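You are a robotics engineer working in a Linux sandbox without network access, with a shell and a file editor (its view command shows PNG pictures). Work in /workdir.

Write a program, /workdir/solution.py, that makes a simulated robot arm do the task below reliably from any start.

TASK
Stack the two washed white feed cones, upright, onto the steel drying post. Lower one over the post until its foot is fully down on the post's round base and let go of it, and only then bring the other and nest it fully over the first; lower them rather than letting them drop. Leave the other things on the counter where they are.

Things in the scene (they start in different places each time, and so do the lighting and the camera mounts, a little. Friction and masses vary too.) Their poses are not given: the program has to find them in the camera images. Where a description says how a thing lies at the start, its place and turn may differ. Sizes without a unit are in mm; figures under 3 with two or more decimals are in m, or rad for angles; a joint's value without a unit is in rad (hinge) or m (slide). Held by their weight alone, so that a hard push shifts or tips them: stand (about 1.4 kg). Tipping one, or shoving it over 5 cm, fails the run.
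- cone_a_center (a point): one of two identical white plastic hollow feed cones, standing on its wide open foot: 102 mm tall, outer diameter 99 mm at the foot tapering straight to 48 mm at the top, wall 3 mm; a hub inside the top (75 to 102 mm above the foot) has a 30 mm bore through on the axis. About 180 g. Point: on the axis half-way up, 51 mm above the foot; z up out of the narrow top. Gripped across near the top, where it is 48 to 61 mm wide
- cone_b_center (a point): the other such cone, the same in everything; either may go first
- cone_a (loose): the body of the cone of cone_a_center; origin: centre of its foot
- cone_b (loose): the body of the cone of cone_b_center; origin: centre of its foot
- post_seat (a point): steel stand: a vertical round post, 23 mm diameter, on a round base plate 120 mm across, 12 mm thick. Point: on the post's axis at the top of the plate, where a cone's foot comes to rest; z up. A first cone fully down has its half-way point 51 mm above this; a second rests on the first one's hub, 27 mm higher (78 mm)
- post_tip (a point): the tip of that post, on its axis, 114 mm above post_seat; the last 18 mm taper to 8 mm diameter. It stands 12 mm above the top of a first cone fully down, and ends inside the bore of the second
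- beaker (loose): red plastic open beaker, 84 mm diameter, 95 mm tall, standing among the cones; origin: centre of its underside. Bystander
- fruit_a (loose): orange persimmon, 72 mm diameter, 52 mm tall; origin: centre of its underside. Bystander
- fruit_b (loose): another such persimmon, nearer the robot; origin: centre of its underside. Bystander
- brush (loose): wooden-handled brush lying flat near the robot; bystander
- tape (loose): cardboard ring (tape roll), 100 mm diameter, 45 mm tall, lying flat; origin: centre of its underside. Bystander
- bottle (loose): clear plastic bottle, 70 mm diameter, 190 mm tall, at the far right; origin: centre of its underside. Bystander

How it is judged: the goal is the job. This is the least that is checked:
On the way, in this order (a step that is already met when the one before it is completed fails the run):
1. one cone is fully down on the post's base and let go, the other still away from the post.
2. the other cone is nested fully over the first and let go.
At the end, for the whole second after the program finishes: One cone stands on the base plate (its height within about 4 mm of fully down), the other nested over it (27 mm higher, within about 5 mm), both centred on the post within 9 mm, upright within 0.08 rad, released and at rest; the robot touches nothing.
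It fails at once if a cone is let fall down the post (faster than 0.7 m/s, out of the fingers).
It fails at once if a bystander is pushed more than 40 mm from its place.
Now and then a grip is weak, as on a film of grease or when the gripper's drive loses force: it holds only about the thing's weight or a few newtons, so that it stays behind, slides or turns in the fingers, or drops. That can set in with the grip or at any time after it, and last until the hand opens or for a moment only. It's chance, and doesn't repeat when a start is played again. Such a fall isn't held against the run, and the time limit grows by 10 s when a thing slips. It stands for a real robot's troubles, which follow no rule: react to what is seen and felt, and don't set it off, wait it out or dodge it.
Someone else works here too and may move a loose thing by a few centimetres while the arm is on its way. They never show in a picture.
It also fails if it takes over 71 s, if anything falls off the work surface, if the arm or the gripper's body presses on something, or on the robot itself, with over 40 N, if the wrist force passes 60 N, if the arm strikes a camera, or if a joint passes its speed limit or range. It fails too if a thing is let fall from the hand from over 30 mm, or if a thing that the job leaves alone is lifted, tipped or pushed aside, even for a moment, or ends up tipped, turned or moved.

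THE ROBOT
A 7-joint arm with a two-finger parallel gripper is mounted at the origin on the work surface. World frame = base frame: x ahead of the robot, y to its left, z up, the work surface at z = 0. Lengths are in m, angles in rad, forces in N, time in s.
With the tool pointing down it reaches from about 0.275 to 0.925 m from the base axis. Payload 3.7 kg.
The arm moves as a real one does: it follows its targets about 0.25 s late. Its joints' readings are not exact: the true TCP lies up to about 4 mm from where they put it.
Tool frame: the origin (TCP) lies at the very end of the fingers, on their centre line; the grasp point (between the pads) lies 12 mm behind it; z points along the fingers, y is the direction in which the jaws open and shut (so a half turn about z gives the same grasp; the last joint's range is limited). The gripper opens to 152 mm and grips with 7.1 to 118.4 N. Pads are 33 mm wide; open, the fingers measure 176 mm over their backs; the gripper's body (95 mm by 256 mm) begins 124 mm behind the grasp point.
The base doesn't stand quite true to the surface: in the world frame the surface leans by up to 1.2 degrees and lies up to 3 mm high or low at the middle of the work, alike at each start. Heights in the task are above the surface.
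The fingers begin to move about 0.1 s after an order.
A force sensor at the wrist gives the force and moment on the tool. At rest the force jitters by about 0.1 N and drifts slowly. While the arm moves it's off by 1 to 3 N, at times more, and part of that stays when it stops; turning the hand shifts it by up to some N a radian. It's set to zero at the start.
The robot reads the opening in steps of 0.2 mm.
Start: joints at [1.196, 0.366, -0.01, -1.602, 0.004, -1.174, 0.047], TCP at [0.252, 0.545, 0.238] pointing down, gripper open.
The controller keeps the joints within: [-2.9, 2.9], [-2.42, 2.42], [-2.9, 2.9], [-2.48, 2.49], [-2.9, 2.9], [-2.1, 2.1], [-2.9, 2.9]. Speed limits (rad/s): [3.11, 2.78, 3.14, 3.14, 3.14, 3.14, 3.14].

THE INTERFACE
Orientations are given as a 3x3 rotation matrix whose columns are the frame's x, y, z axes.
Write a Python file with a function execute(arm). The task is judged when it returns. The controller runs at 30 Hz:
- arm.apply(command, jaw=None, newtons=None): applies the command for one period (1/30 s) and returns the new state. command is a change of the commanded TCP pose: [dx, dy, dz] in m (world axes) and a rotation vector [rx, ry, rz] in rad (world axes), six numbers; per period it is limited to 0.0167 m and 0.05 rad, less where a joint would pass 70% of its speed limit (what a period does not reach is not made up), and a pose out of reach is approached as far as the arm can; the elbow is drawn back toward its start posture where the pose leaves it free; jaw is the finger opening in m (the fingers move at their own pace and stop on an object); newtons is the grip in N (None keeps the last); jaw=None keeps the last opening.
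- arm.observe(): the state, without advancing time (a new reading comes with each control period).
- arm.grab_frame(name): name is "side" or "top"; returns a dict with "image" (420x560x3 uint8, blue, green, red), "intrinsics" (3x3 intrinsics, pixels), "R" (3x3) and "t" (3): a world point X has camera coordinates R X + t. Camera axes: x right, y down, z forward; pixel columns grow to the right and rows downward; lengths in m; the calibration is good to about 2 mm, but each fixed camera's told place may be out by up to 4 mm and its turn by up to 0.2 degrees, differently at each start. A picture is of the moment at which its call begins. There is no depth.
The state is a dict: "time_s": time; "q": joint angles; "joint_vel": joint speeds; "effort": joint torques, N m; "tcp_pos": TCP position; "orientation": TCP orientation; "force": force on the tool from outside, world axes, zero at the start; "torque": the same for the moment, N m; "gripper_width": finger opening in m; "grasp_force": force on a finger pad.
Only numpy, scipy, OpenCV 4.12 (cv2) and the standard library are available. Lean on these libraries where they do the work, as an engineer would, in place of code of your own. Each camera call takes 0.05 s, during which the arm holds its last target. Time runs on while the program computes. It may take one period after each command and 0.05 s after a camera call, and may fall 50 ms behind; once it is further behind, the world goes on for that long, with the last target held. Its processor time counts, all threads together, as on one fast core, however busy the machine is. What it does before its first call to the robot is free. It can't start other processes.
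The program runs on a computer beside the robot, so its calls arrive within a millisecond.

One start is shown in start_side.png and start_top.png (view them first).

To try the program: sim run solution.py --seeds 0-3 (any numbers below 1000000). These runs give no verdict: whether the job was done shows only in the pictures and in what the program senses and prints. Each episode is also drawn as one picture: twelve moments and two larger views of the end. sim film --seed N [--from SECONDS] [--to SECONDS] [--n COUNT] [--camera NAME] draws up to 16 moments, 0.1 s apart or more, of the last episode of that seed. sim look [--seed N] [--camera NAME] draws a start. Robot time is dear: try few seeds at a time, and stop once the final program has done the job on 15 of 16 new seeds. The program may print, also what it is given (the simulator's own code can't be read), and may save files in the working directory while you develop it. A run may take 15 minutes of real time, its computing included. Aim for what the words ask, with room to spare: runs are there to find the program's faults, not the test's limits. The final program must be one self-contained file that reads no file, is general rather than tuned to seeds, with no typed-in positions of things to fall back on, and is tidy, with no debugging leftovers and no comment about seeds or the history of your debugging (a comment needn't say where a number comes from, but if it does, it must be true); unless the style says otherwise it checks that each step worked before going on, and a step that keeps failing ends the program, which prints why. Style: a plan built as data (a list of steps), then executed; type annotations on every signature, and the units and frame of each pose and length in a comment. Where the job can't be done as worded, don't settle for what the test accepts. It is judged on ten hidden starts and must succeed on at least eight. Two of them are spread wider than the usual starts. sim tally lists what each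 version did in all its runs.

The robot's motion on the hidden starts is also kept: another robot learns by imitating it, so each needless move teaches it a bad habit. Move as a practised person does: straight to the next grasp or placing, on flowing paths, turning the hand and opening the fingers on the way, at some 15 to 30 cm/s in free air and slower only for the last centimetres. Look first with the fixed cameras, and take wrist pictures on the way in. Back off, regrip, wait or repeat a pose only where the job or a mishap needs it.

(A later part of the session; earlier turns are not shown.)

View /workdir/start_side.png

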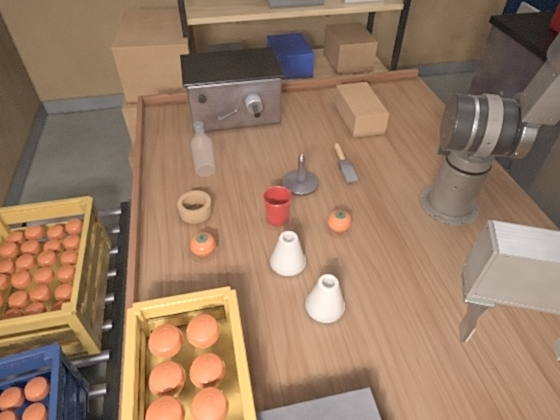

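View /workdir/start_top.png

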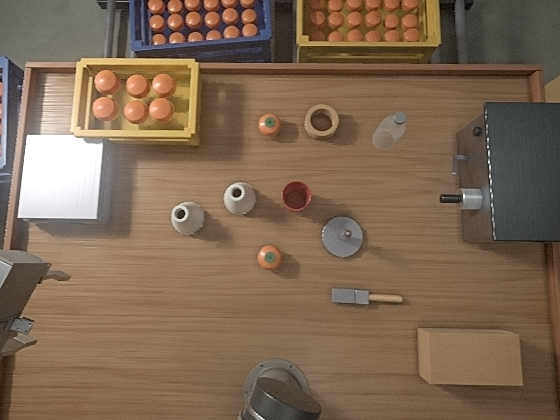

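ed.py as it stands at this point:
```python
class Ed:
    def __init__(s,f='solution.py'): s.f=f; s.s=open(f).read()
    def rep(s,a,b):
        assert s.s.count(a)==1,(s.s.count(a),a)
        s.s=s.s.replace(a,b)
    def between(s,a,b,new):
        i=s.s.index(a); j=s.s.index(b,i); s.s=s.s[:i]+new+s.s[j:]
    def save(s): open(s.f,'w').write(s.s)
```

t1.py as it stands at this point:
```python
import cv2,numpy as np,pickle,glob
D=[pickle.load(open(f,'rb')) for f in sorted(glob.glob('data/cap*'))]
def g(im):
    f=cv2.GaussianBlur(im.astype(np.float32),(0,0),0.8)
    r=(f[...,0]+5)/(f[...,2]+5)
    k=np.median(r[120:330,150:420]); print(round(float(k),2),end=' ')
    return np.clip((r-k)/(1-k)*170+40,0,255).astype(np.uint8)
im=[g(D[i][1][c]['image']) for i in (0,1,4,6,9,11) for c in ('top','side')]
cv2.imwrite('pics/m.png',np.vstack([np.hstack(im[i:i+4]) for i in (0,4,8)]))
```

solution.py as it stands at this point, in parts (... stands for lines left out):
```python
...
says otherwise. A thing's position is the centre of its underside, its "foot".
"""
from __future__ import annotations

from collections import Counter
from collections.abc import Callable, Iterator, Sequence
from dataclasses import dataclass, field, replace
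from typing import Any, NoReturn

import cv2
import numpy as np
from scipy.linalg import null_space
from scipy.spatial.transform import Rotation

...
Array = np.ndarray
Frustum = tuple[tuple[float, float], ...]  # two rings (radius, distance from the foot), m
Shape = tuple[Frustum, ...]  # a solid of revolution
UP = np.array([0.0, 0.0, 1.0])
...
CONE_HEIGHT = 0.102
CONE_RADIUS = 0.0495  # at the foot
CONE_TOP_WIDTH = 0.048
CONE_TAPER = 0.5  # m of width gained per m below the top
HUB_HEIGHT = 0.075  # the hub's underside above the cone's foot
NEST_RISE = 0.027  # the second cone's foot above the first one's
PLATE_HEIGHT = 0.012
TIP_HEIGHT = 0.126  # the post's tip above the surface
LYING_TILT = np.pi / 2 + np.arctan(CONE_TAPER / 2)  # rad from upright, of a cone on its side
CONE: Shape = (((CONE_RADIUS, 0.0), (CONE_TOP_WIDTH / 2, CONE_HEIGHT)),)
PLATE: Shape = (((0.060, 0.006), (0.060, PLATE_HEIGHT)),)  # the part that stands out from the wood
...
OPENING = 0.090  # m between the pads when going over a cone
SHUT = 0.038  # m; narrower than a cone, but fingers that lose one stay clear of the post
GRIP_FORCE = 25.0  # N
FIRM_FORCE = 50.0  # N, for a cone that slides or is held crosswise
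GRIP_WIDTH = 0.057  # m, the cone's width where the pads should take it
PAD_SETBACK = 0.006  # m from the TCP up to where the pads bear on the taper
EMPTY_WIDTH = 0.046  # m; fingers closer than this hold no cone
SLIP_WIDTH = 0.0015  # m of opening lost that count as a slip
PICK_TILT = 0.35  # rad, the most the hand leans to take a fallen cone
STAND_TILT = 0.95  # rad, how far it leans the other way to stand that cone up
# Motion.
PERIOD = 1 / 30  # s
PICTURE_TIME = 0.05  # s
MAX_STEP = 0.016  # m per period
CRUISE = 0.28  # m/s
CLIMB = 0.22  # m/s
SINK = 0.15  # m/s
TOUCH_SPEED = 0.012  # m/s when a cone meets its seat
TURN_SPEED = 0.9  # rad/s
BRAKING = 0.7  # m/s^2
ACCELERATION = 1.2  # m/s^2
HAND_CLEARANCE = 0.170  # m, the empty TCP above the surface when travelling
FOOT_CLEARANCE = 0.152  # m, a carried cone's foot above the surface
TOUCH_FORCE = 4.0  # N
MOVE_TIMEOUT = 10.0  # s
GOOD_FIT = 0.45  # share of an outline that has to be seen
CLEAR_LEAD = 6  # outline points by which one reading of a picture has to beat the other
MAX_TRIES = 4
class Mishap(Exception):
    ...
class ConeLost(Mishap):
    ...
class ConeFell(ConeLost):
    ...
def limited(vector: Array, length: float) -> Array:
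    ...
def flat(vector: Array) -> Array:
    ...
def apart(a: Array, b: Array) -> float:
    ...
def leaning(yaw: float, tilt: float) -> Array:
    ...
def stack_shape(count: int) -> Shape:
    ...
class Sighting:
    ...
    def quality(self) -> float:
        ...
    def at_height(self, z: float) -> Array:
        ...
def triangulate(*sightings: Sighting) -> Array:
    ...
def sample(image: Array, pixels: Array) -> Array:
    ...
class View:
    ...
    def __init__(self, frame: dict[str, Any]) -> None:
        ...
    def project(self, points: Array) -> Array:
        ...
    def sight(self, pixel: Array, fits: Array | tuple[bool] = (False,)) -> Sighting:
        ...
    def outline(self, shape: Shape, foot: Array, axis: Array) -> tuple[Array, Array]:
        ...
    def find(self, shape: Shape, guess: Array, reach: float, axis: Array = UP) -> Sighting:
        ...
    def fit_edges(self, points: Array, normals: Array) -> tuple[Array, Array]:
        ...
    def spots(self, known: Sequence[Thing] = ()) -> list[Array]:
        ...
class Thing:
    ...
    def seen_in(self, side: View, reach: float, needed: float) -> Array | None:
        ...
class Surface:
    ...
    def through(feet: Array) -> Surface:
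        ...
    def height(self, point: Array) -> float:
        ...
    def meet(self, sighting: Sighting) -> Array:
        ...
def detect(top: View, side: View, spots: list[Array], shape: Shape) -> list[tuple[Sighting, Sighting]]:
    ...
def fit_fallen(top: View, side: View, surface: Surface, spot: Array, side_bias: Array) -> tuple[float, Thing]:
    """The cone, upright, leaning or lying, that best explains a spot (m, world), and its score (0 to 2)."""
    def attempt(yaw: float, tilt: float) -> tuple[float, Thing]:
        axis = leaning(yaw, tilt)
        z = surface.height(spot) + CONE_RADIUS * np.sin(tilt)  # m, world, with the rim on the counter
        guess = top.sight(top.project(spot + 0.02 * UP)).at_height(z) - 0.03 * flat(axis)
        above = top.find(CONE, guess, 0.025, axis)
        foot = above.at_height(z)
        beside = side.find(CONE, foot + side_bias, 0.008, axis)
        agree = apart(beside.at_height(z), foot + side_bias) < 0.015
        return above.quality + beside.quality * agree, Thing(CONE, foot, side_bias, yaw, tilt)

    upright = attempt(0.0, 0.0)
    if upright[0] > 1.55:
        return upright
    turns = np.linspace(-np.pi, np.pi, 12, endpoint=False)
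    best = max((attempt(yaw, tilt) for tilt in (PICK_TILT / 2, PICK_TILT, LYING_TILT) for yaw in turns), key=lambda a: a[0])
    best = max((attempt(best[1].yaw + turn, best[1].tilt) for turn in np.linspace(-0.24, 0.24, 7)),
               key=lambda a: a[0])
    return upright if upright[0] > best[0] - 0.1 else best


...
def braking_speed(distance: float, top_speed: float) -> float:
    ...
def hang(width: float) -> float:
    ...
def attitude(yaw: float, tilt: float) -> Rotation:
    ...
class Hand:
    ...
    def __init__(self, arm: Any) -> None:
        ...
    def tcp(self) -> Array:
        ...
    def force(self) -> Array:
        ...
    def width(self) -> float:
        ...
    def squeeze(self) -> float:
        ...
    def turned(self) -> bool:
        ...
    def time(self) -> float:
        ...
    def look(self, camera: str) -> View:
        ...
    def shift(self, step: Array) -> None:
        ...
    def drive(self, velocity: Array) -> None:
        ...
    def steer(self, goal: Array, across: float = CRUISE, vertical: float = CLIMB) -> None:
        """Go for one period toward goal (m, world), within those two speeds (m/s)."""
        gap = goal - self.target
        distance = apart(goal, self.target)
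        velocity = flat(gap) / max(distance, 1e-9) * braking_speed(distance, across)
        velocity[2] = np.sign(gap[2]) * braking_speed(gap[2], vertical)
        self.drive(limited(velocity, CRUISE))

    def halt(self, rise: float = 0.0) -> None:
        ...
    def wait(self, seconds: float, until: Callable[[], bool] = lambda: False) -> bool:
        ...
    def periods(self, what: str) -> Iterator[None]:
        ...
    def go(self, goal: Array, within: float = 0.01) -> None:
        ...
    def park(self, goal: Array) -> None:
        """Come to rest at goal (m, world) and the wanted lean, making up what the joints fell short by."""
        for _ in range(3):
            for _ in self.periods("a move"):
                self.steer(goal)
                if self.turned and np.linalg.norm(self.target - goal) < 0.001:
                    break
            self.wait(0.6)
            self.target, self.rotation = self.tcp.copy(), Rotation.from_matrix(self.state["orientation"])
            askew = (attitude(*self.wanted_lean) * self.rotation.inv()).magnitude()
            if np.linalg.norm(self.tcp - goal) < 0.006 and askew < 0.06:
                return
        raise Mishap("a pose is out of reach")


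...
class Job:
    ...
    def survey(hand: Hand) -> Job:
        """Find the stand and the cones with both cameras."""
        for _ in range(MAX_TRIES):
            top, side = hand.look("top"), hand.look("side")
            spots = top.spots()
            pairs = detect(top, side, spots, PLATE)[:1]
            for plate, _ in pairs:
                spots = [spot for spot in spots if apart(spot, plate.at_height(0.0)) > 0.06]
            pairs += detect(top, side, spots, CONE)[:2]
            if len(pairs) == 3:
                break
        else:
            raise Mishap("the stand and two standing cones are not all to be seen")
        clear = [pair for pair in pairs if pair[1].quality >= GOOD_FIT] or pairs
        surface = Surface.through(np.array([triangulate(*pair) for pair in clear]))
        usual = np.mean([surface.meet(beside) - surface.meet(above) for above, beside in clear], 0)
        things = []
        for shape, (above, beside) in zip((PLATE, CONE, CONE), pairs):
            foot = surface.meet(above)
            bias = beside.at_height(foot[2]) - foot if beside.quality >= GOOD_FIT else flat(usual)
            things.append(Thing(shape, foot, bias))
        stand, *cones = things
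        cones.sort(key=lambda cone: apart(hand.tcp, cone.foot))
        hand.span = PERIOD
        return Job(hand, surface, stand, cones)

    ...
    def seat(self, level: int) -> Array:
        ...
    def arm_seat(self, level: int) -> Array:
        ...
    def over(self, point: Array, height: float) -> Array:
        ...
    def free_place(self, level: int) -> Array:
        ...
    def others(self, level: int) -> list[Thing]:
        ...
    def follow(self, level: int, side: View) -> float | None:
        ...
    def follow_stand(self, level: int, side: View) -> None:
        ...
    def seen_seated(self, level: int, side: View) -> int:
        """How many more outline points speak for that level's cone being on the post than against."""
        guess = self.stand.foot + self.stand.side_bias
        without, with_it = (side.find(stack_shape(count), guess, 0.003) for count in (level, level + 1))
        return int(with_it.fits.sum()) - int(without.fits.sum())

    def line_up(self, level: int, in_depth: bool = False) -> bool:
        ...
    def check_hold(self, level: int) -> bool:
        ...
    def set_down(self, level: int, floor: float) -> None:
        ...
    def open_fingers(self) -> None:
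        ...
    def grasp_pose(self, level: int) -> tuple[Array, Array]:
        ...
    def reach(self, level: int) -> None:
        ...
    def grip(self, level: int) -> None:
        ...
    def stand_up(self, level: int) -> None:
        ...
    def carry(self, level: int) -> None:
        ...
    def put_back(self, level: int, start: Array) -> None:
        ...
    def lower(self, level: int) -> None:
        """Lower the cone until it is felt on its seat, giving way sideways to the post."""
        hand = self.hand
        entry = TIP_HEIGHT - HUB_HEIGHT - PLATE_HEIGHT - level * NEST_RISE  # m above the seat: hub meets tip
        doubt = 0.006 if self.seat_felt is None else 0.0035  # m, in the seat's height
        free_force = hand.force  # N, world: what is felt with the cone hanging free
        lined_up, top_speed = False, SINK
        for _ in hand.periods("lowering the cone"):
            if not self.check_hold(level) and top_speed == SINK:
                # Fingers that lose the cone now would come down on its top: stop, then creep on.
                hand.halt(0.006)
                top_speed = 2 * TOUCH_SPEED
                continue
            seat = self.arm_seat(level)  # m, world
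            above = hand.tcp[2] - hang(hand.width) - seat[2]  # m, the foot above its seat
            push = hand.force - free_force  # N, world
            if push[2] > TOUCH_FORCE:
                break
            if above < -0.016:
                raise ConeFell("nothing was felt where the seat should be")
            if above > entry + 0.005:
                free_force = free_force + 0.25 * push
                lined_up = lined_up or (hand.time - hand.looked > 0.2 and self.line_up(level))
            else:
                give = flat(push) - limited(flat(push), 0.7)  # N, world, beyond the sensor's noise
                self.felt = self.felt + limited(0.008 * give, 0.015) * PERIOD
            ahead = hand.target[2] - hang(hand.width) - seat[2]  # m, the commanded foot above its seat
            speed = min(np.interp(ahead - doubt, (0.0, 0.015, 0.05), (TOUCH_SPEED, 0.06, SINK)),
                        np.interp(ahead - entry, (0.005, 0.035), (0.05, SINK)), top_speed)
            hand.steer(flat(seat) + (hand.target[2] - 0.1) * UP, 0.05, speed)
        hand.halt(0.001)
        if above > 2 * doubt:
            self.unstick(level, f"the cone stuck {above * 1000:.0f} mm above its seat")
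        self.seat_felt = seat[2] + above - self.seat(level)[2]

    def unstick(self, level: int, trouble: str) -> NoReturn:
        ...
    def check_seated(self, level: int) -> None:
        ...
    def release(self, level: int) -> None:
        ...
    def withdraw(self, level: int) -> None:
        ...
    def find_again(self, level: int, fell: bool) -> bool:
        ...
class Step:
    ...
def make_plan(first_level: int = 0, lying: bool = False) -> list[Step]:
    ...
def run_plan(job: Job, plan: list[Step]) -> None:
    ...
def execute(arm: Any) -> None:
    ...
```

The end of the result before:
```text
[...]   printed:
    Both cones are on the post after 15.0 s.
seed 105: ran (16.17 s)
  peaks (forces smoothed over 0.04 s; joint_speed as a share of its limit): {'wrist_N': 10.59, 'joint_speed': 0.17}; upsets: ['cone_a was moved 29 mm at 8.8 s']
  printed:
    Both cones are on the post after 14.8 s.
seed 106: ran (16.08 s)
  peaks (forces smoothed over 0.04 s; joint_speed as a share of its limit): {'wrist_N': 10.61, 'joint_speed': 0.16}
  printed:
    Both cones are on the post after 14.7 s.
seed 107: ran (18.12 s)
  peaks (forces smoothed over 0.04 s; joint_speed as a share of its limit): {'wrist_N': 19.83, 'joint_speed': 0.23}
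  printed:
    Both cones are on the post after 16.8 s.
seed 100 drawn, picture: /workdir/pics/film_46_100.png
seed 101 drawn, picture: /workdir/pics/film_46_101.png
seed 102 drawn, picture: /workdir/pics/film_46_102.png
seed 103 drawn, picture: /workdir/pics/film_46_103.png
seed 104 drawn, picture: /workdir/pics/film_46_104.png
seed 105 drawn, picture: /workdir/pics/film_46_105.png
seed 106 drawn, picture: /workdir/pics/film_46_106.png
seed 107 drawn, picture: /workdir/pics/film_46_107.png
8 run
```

```bash
cd /workdir; sim film --seed 100 --from 11.4 --to 16 --n 16; cat solution.py rec.py > dev.py; cat > mont.py <<'E'
import cv2,sys,numpy as np
ims=[]
for f in sys.argv[1:]:
    im=cv2.imread(f); c=im[675+60:675+400,600+130:600+470].copy()
    cv2.putText(c,f.split('_')[-1][:-4],(5,25),0,0.8,(0,255,255),2); ims.append(cv2.resize(c,None,fx=1.4,fy=1.4,interpolation=cv2.INTER_CUBIC))
cv2.imwrite('pics/m.png',np.vstack([np.hstack(ims[i:i+4]) for i in range(0,len(ims),4)]))
E
python3 mont.py pics/film_46_10?.png; sim run dev.py --seeds 102; python3 - <<'E'
import pickle,glob,numpy as np
log,fr=pickle.load(open(sorted(glob.glob('data/run*'))[-1],'rb'))
for c,j,n,s in log:
    if np.linalg.norm(s['force'])>8: print('%.2f'%s['time_s'],np.round(s['tcp_pos'],4),np.round(s['force'],1),s['gripper_width'])
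E
ls pics/part*
```

View /workdir/pics/m.png

View /workdir/pics/part_3_100.png

```text
picture: /workdir/pics/part_3_100.png
seed 102: ran (20.22 s)
  peaks (forces smoothed over 0.04 s; joint_speed as a share of its limit): {'wrist_N': 27.96, 'joint_speed': 0.24}; upsets: ['cone_a was moved 26 mm at 11.4 s']
  printed:
    Both cones are on the post after 18.8 s.
    /workdir/data/run_1799219992004051754.pkl
seed 102 drawn, picture: /workdir/pics/film_47_102.png
1 run
9.07 [0.374  0.2581 0.0975] [-1.5  0.2 15.8] 0.05420900000000001
9.10 [0.3739 0.2581 0.0974] [-1.2  0.8 20.4] 0.05420900000000001
9.13 [0.3739 0.258  0.0974] [-0.7  1.1 18.9] 0.05420900000000001
9.17 [0.3739 0.258  0.0974] [-0.2  1.7 17.9] 0.05420900000000001
17.78 [0.3739 0.2587 0.1218] [-0.9  0.7 13.4] 0.055417
17.82 [0.3739 0.2587 0.1215] [-1.2  1.  24.9] 0.055417
17.85 [0.3738 0.2586 0.1214] [-0.7  1.6 30.5] 0.055417
17.88 [0.3738 0.2585 0.1214] [ 0.1  2.4 29.4] 0.055417
17.92 [0.3736 0.2584 0.1214] [ 1.2  2.8 27.9] 0.055417
pics/part_0_1.png
pics/part_1_1.png
pics/part_2_1.png
pics/part_3_100.png
```

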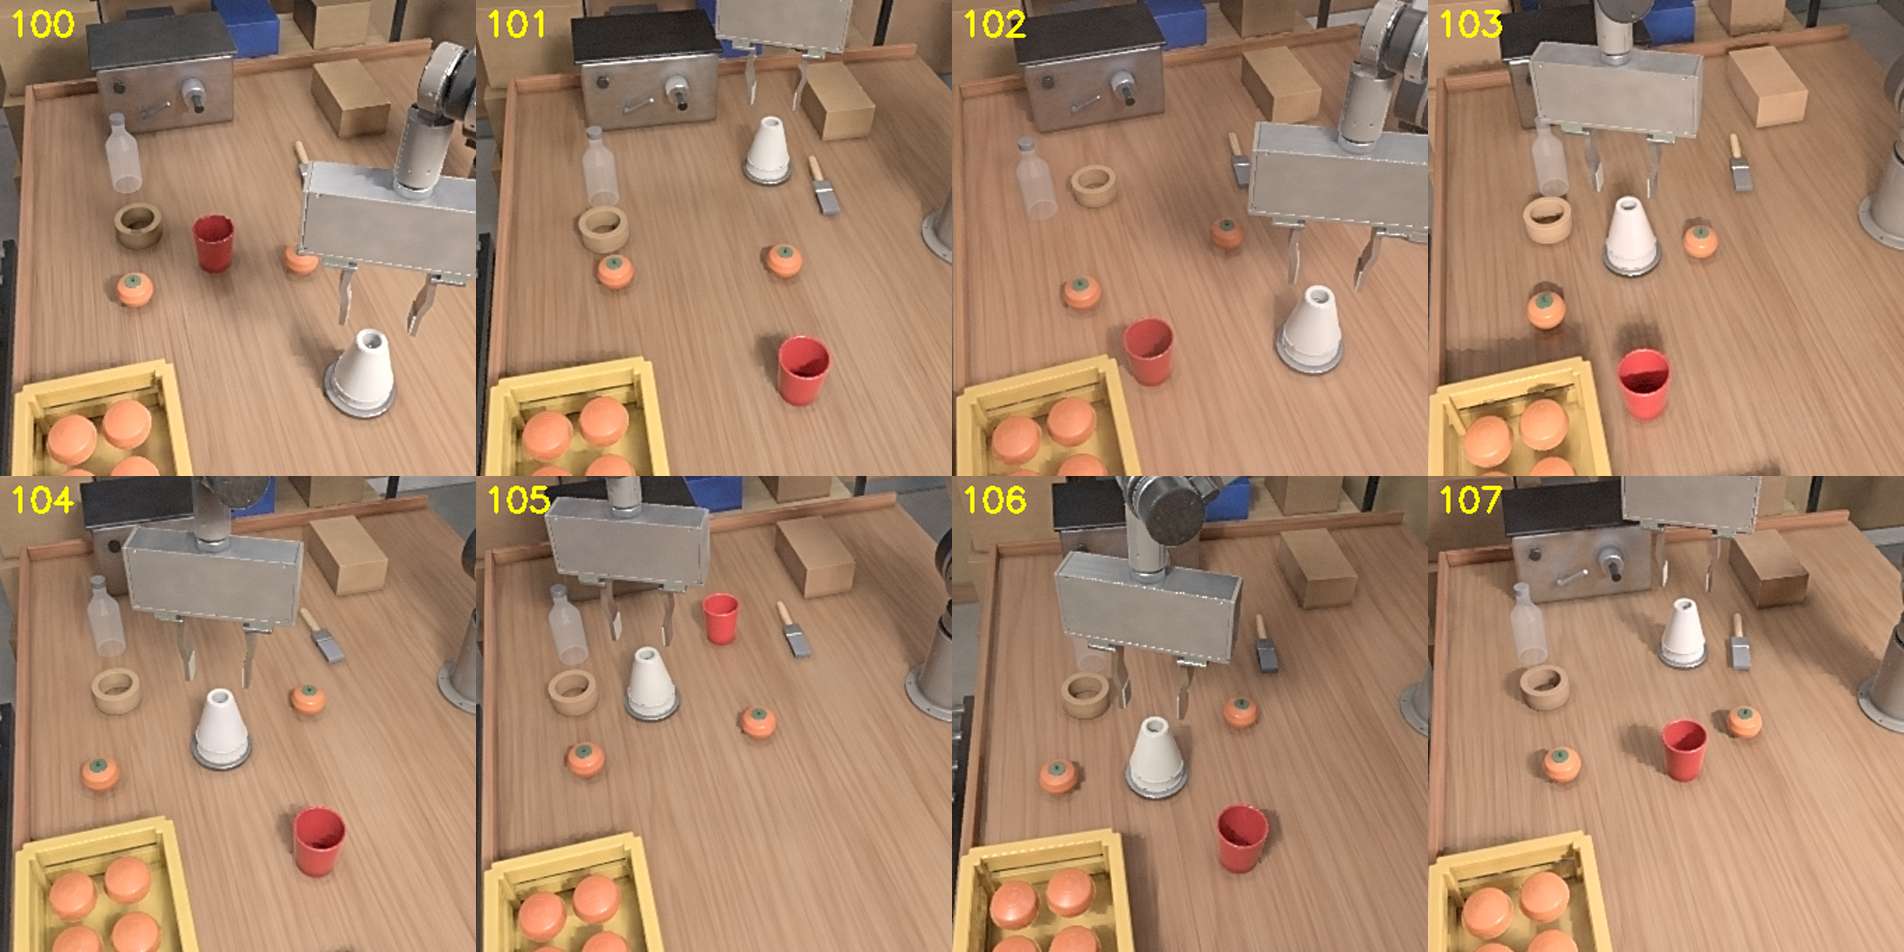

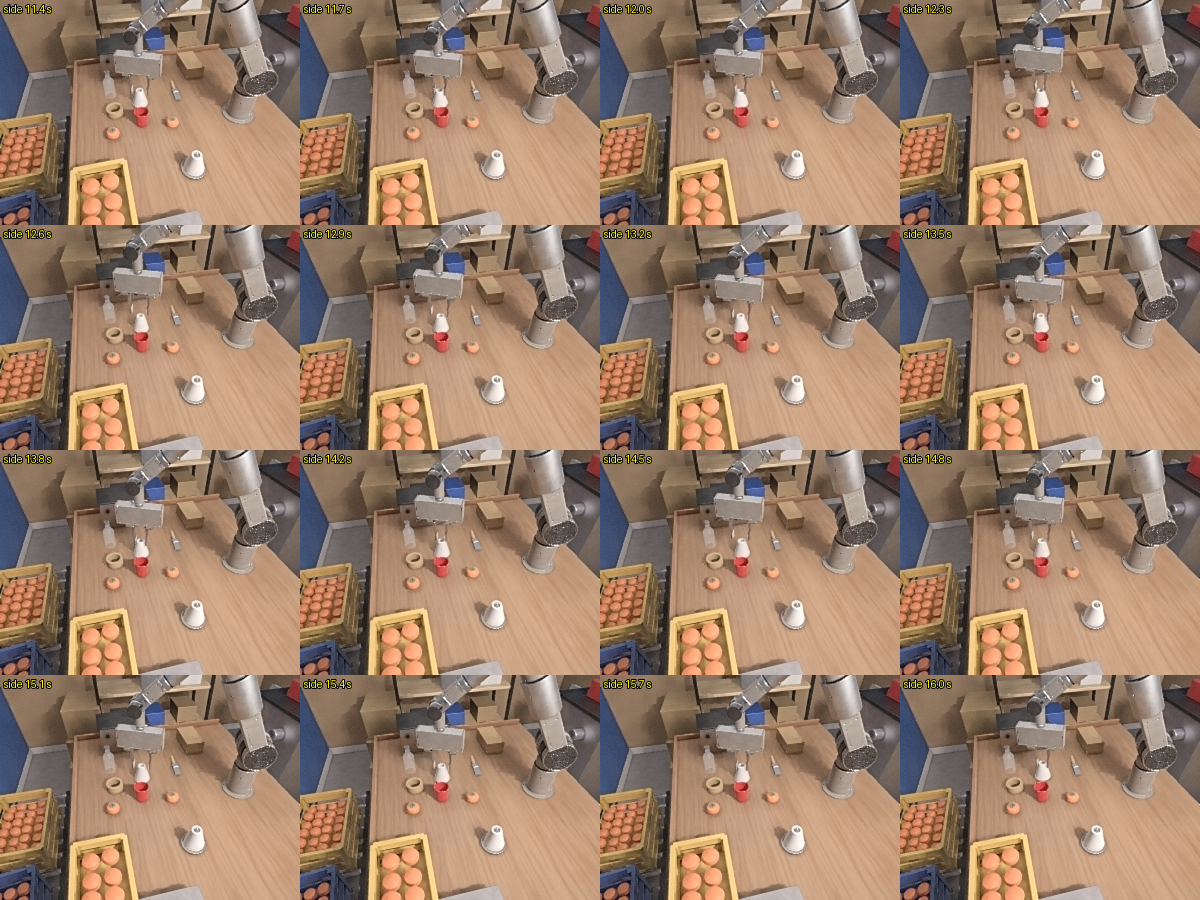

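```bash
cd /workdir; python3 - <<'E'
from ed import Ed
e=Ed()
e.rep("np.interp(ahead - doubt, (0.0, 0.015, 0.05), (TOUCH_SPEED, 0.06, SINK))","np.interp(ahead - doubt, (0.003, 0.02, 0.05), (TOUCH_SPEED, 0.06, SINK))")
e.rep('''    best = max((attempt(yaw, tilt) for tilt in (PICK_TILT / 2, PICK_TILT, LYING_TILT) for yaw in turns), key=lambda a: a[0])
    best = max((attempt(best[1].yaw + turn, best[1].tilt) for turn in np.linspace(-0.24, 0.24, 7)),
               key=lambda a: a[0])
''','''    tilts = (PICK_TILT / 2, PICK_TILT, LYING_TILT)  # rad
    _, rough = max((attempt(yaw, tilt) for tilt in tilts for yaw in turns), key=itemgetter(0))
    best = max((attempt(rough.yaw + turn, rough.tilt) for turn in np.linspace(-0.24, 0.24, 7)), key=itemgetter(0))
''')
e.rep("12, endpoint=False)\n    tilts","12, endpoint=False)  # rad from world x\n    tilts")
e.rep("from typing import","from operator import itemgetter\nfrom typing import")
e.rep("            foot = surface.meet(above)\n","            foot = surface.meet(above)  # m, world, as is the bias\n")
e.rep("        gap = goal - self.target\n","        gap = goal - self.target  # m, world\n")
e.rep("        guess = self.stand.foot + self.stand.side_bias\n","        guess = self.stand.foot + self.stand.side_bias  # m, world\n")
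e.rep("self.rotation.inv()).magnitude()\n","self.rotation.inv()).magnitude()  # rad\n")
e.save()
E
cat solution.py rec.py > dev.py; sim run dev.py --seeds 100; sim run dev.py --seeds 102 | head -2
(cat solution.py; echo "LEVEL=0;WHEN=lambda j,h: h.tcp[1]<0.12"; cat drop.py rec.py) > dev1.py; sim run dev1.py --seeds 101
```

```text
seed 100: ran (19.02 s)
  peaks (forces smoothed over 0.04 s; joint_speed as a share of its limit): {'wrist_N': 15.58, 'joint_speed': 0.2}
  printed:
    Both cones are on the post after 17.6 s.
    /workdir/data/run_1799220082293282563.pkl
seed 100 drawn, picture: /workdir/pics/film_48_100.png
1 run
seed 102: ran (20.68 s)
  peaks (forces smoothed over 0.04 s; joint_speed as a share of its limit): {'wrist_N': 26.4, 'joint_speed': 0.24}; upsets: ['cone_a was moved 26 mm at 11.7 s']
seed 101: ran (23.62 s)
  peaks (forces smoothed over 0.04 s; joint_speed as a share of its limit): {'wrist_N': 17.56, 'joint_speed': 0.22}
  printed:
    FORCED OPEN 4.35 [0.521 0.112 0.229]
    4.7 s, cone 1, carry: the cone slipped out of the fingers
    Both cones are on the post after 22.2 s.
    /workdir/data/run_1799220224831481098.pkl
seed 101 drawn, picture: /workdir/pics/film_50_101.png
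1 run
```

```bash
cd /workdir; python3 - <<'E'
import pickle,glob,numpy as np
log,fr=pickle.load(open(sorted(glob.glob('data/run*'))[-2],'rb'))
i=int(np.argmax([np.linalg.norm(l[3]['force']) for l in log])); print(log[i][3]['time_s'])
import subprocess; t=log[i][3]['time_s']
print(subprocess.run(['python3','dump.py','-2',str(t-0.6),str(t+0.3),'1'],capture_output=True,text=True).stdout)
E
```

```text
18.3167
17.72 [374.7 258.5 128.8] [-1.1  0.2 -4.1] F [-0.3  0.0 -1.3] T [ 1.7  2.5 -0.5] w 55.4 g 24.1
17.75 [374.5 258.6 128.3] [-0.9  0.1 -4.0] F [ 0.1  0.2 -1.5] T [2.3 0.6 1.0] w 55.4 g 24.1
17.78 [374.4 258.7 127.8] [-0.8  0.0 -3.9] F [-0.3  0.4 -1.6] T [ 0.6 -0.9 -0.3] w 55.4 g 24.1
17.82 [374.3 258.7 127.3] [-0.7 -0.1 -3.8] F [-0.1  0.3 -1.2] T [2.2 0.8 1.0] w 55.4 g 24.1
17.85 [374.2 258.8 126.8] [-0.6 -0.1 -3.8] F [-0.1 -0.0 -1.2] T [1.2 0.3 0.6] w 55.4 g 24.1
17.88 [374.2 258.8 126.4] [-0.5 -0.1 -3.7] F [-0.1  0.3 -1.3] T [1.6 0.4 0.6] w 55.4 g 24.1
17.92 [374.1 258.8 125.9] [-0.5 -0.1 -3.7] F [ 0.0  0.1 -1.3] T [ 1.6 -0.3 -0.9] w 55.4 g 24.1
17.95 [374.0 258.8 125.5] [-0.4 -0.1 -3.6] F [-0.1  0.3 -1.3] T [1.9 0.5 0.9] w 55.4 g 24.1
17.98 [374.0 258.8 125.1] [-0.3 -0.1 -3.6] F [-0.4 -0.2 -1.4] T [ 0.4 -1.1  0.2] w 55.4 g 24.1
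18.02 [373.9 258.8 124.6] [-0.3 -0.1 -3.6] F [ 0.0  0.1 -1.7] T [1.7 1.6 0.3] w 55.4 g 24.1
18.05 [373.8 258.8 124.2] [-0.2 -0.1 -3.5] F [-0.3 -0.2 -1.3] T [ 2.5  0.5 -0.8] w 55.4 g 24.1
18.08 [373.8 258.8 123.8] [-0.2 -0.1 -3.5] F [-0.3  0.3 -1.3] T [ 1.6 -1.3  0.9] w 55.4 g 24.1
18.12 [373.7 258.8 123.3] [-0.1 -0.1 -3.5] F [-0.1  0.3 -1.4] T [ 1.6 -1.5 -0.6] w 55.4 g 24.1
18.15 [373.7 258.8 122.9] [-0.1 -0.1 -3.4] F [-0.1  0.2 -1.2] T [-0.3 -0.2 -2.5] w 55.4 g 24.1
18.18 [373.7 258.8 122.5] [-0.1 -0.1 -3.4] F [-0.0  0.1 -1.6] T [ 1.5 -0.5 -0.8] w 55.4 g 24.1
18.22 [373.7 258.8 122.1] [-0.0 -0.1 -3.4] F [-0.7  0.2  1.5] T [ 3.8 16.9 -0.2] w 55.4 g 24.5
18.25 [373.6 258.8 121.8] [-0.0 -0.1 -3.5] F [-0.9  0.6 12.9] T [ 2.7 36.9 -1.2] w 55.4 g 25.8
18.28 [373.7 258.7 121.5] [-0.1 -0.1  1.2] F [-1.4  0.9 23.3] T [ 9.6 62.7 -3.9] w 55.4 g 27.1
18.32 [373.7 258.7 121.4] [-0.0 -0.0  1.4] F [-1.1  1.5 28.7] T [24.5 57.5 -2.2] w 55.4 g 27.8
18.35 [373.6 258.6 121.4] [0.1 0.1 1.4] F [-0.5  2.1 27.8] T [38.6 30.0 -3.7] w 55.4 g 27.6
18.38 [373.5 258.5 121.4] [0.2 0.2 1.4] F [ 0.8  2.8 26.5] T [53.4 -0.1 -2.9] w 55.4 g 27.4
18.42 [372.8 258.1 121.1] [0.8 0.6 1.6] F [-3.0 -2.5 -2.8] T [-31.0  39.4  -0.8] w 58.0 g 0.0
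18.45 [372.9 258.3 121.2] [0.7 0.4 1.5] F [3.0 2.8 1.9] T [ 33.7 -33.7   0.8] w 63.1 g 0.0
18.53 [372.2 257.6 121.0] [ 1.4  1.0 10.1] F [-1.2 -1.4 -0.8] T [-15.2  15.8   0.7] w 80.0 g 0.0
18.57 [372.1 257.6 121.0] [ 1.5  1.1 14.8] F [0.6 0.1 0.5] T [ 3.8 -3.7  0.5] w 85.0 g 0.0
18.60 [371.7 257.3 121.1] [ 1.9  1.4 20.7] F [-0.2 -0.2 -0.9] T [ 0.9 -1.6  1.5] w 87.6 g 0.0
```

```bash
cd /workdir; python3 - <<'E'
from ed import Ed
e=Ed()
e.rep("TOUCH_SPEED = 0.012","TOUCH_SPEED = 0.010")
e.rep("(0.003, 0.02, 0.05)","(0.001, 0.018, 0.05)")
e.save()
E
md5sum solution.py; sim run solution.py --seeds 200-207 | grep -v drawn; python3 mont.py $(ls -t pics/film_*_20?.png | head -8 | sort)
```

View /workdir/pics/m.png

```text
e5fa6e4aa0c0cc30d163916d06e500c3  solution.py
seed 200: ran (16.42 s)
  peaks (forces smoothed over 0.04 s; joint_speed as a share of its limit): {'wrist_N': 9.07, 'joint_speed': 0.17}
  printed:
    Both cones are on the post after 15.1 s.
seed 201: ran (15.33 s)
  peaks (forces smoothed over 0.04 s; joint_speed as a share of its limit): {'wrist_N': 9.61, 'joint_speed': 0.16}
  printed:
    Both cones are on the post after 14.0 s.
seed 202: ran (1.73 s)
  peaks (forces smoothed over 0.04 s; joint_speed as a share of its limit): {'wrist_N': 0.32, 'joint_speed': 0.01}
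  printed:
    Giving up: the stand and two standing cones are not all to be seen.
seed 203: ran (16.53 s)
  peaks (forces smoothed over 0.04 s; joint_speed as a share of its limit): {'wrist_N': 8.36, 'joint_speed': 0.2}; upsets: ['cone_a was moved 23 mm at 2.0 s']
  printed:
    Both cones are on the post after 15.2 s.
seed 204: ran (17.0 s)
  peaks (forces smoothed over 0.04 s; joint_speed as a share of its limit): {'wrist_N': 18.63, 'joint_speed': 0.15}
  printed:
    9.9 s, cone 2, carry: the cone slipped out of the fingers
    Both cones are on the post after 15.7 s.
seed 205: ran (16.9 s)
  peaks (forces smoothed over 0.04 s; joint_speed as a share of its limit): {'wrist_N': 9.33, 'joint_speed': 0.17}; upsets: ['cone_a was moved 21 mm at 2.6 s']
  printed:
    Both cones are on the post after 15.6 s.
seed 206: ran (17.18 s)
  peaks (forces smoothed over 0.04 s; joint_speed as a share of its limit): {'wrist_N': 8.89, 'joint_speed': 0.17}; upsets: ['cone_a was moved 22 mm at 1.7 s']
  printed:
    Both cones are on the post after 15.8 s.
seed 207: ran (18.9 s)
  peaks (forces smoothed over 0.04 s; joint_speed as a share of its limit): {'wrist_N': 9.9, 'joint_speed': 0.2}; upsets: ['cone_a was moved 16 mm at 0.5 s']
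  printed:
    Both cones are on the post after 17.6 s.
8 run
```

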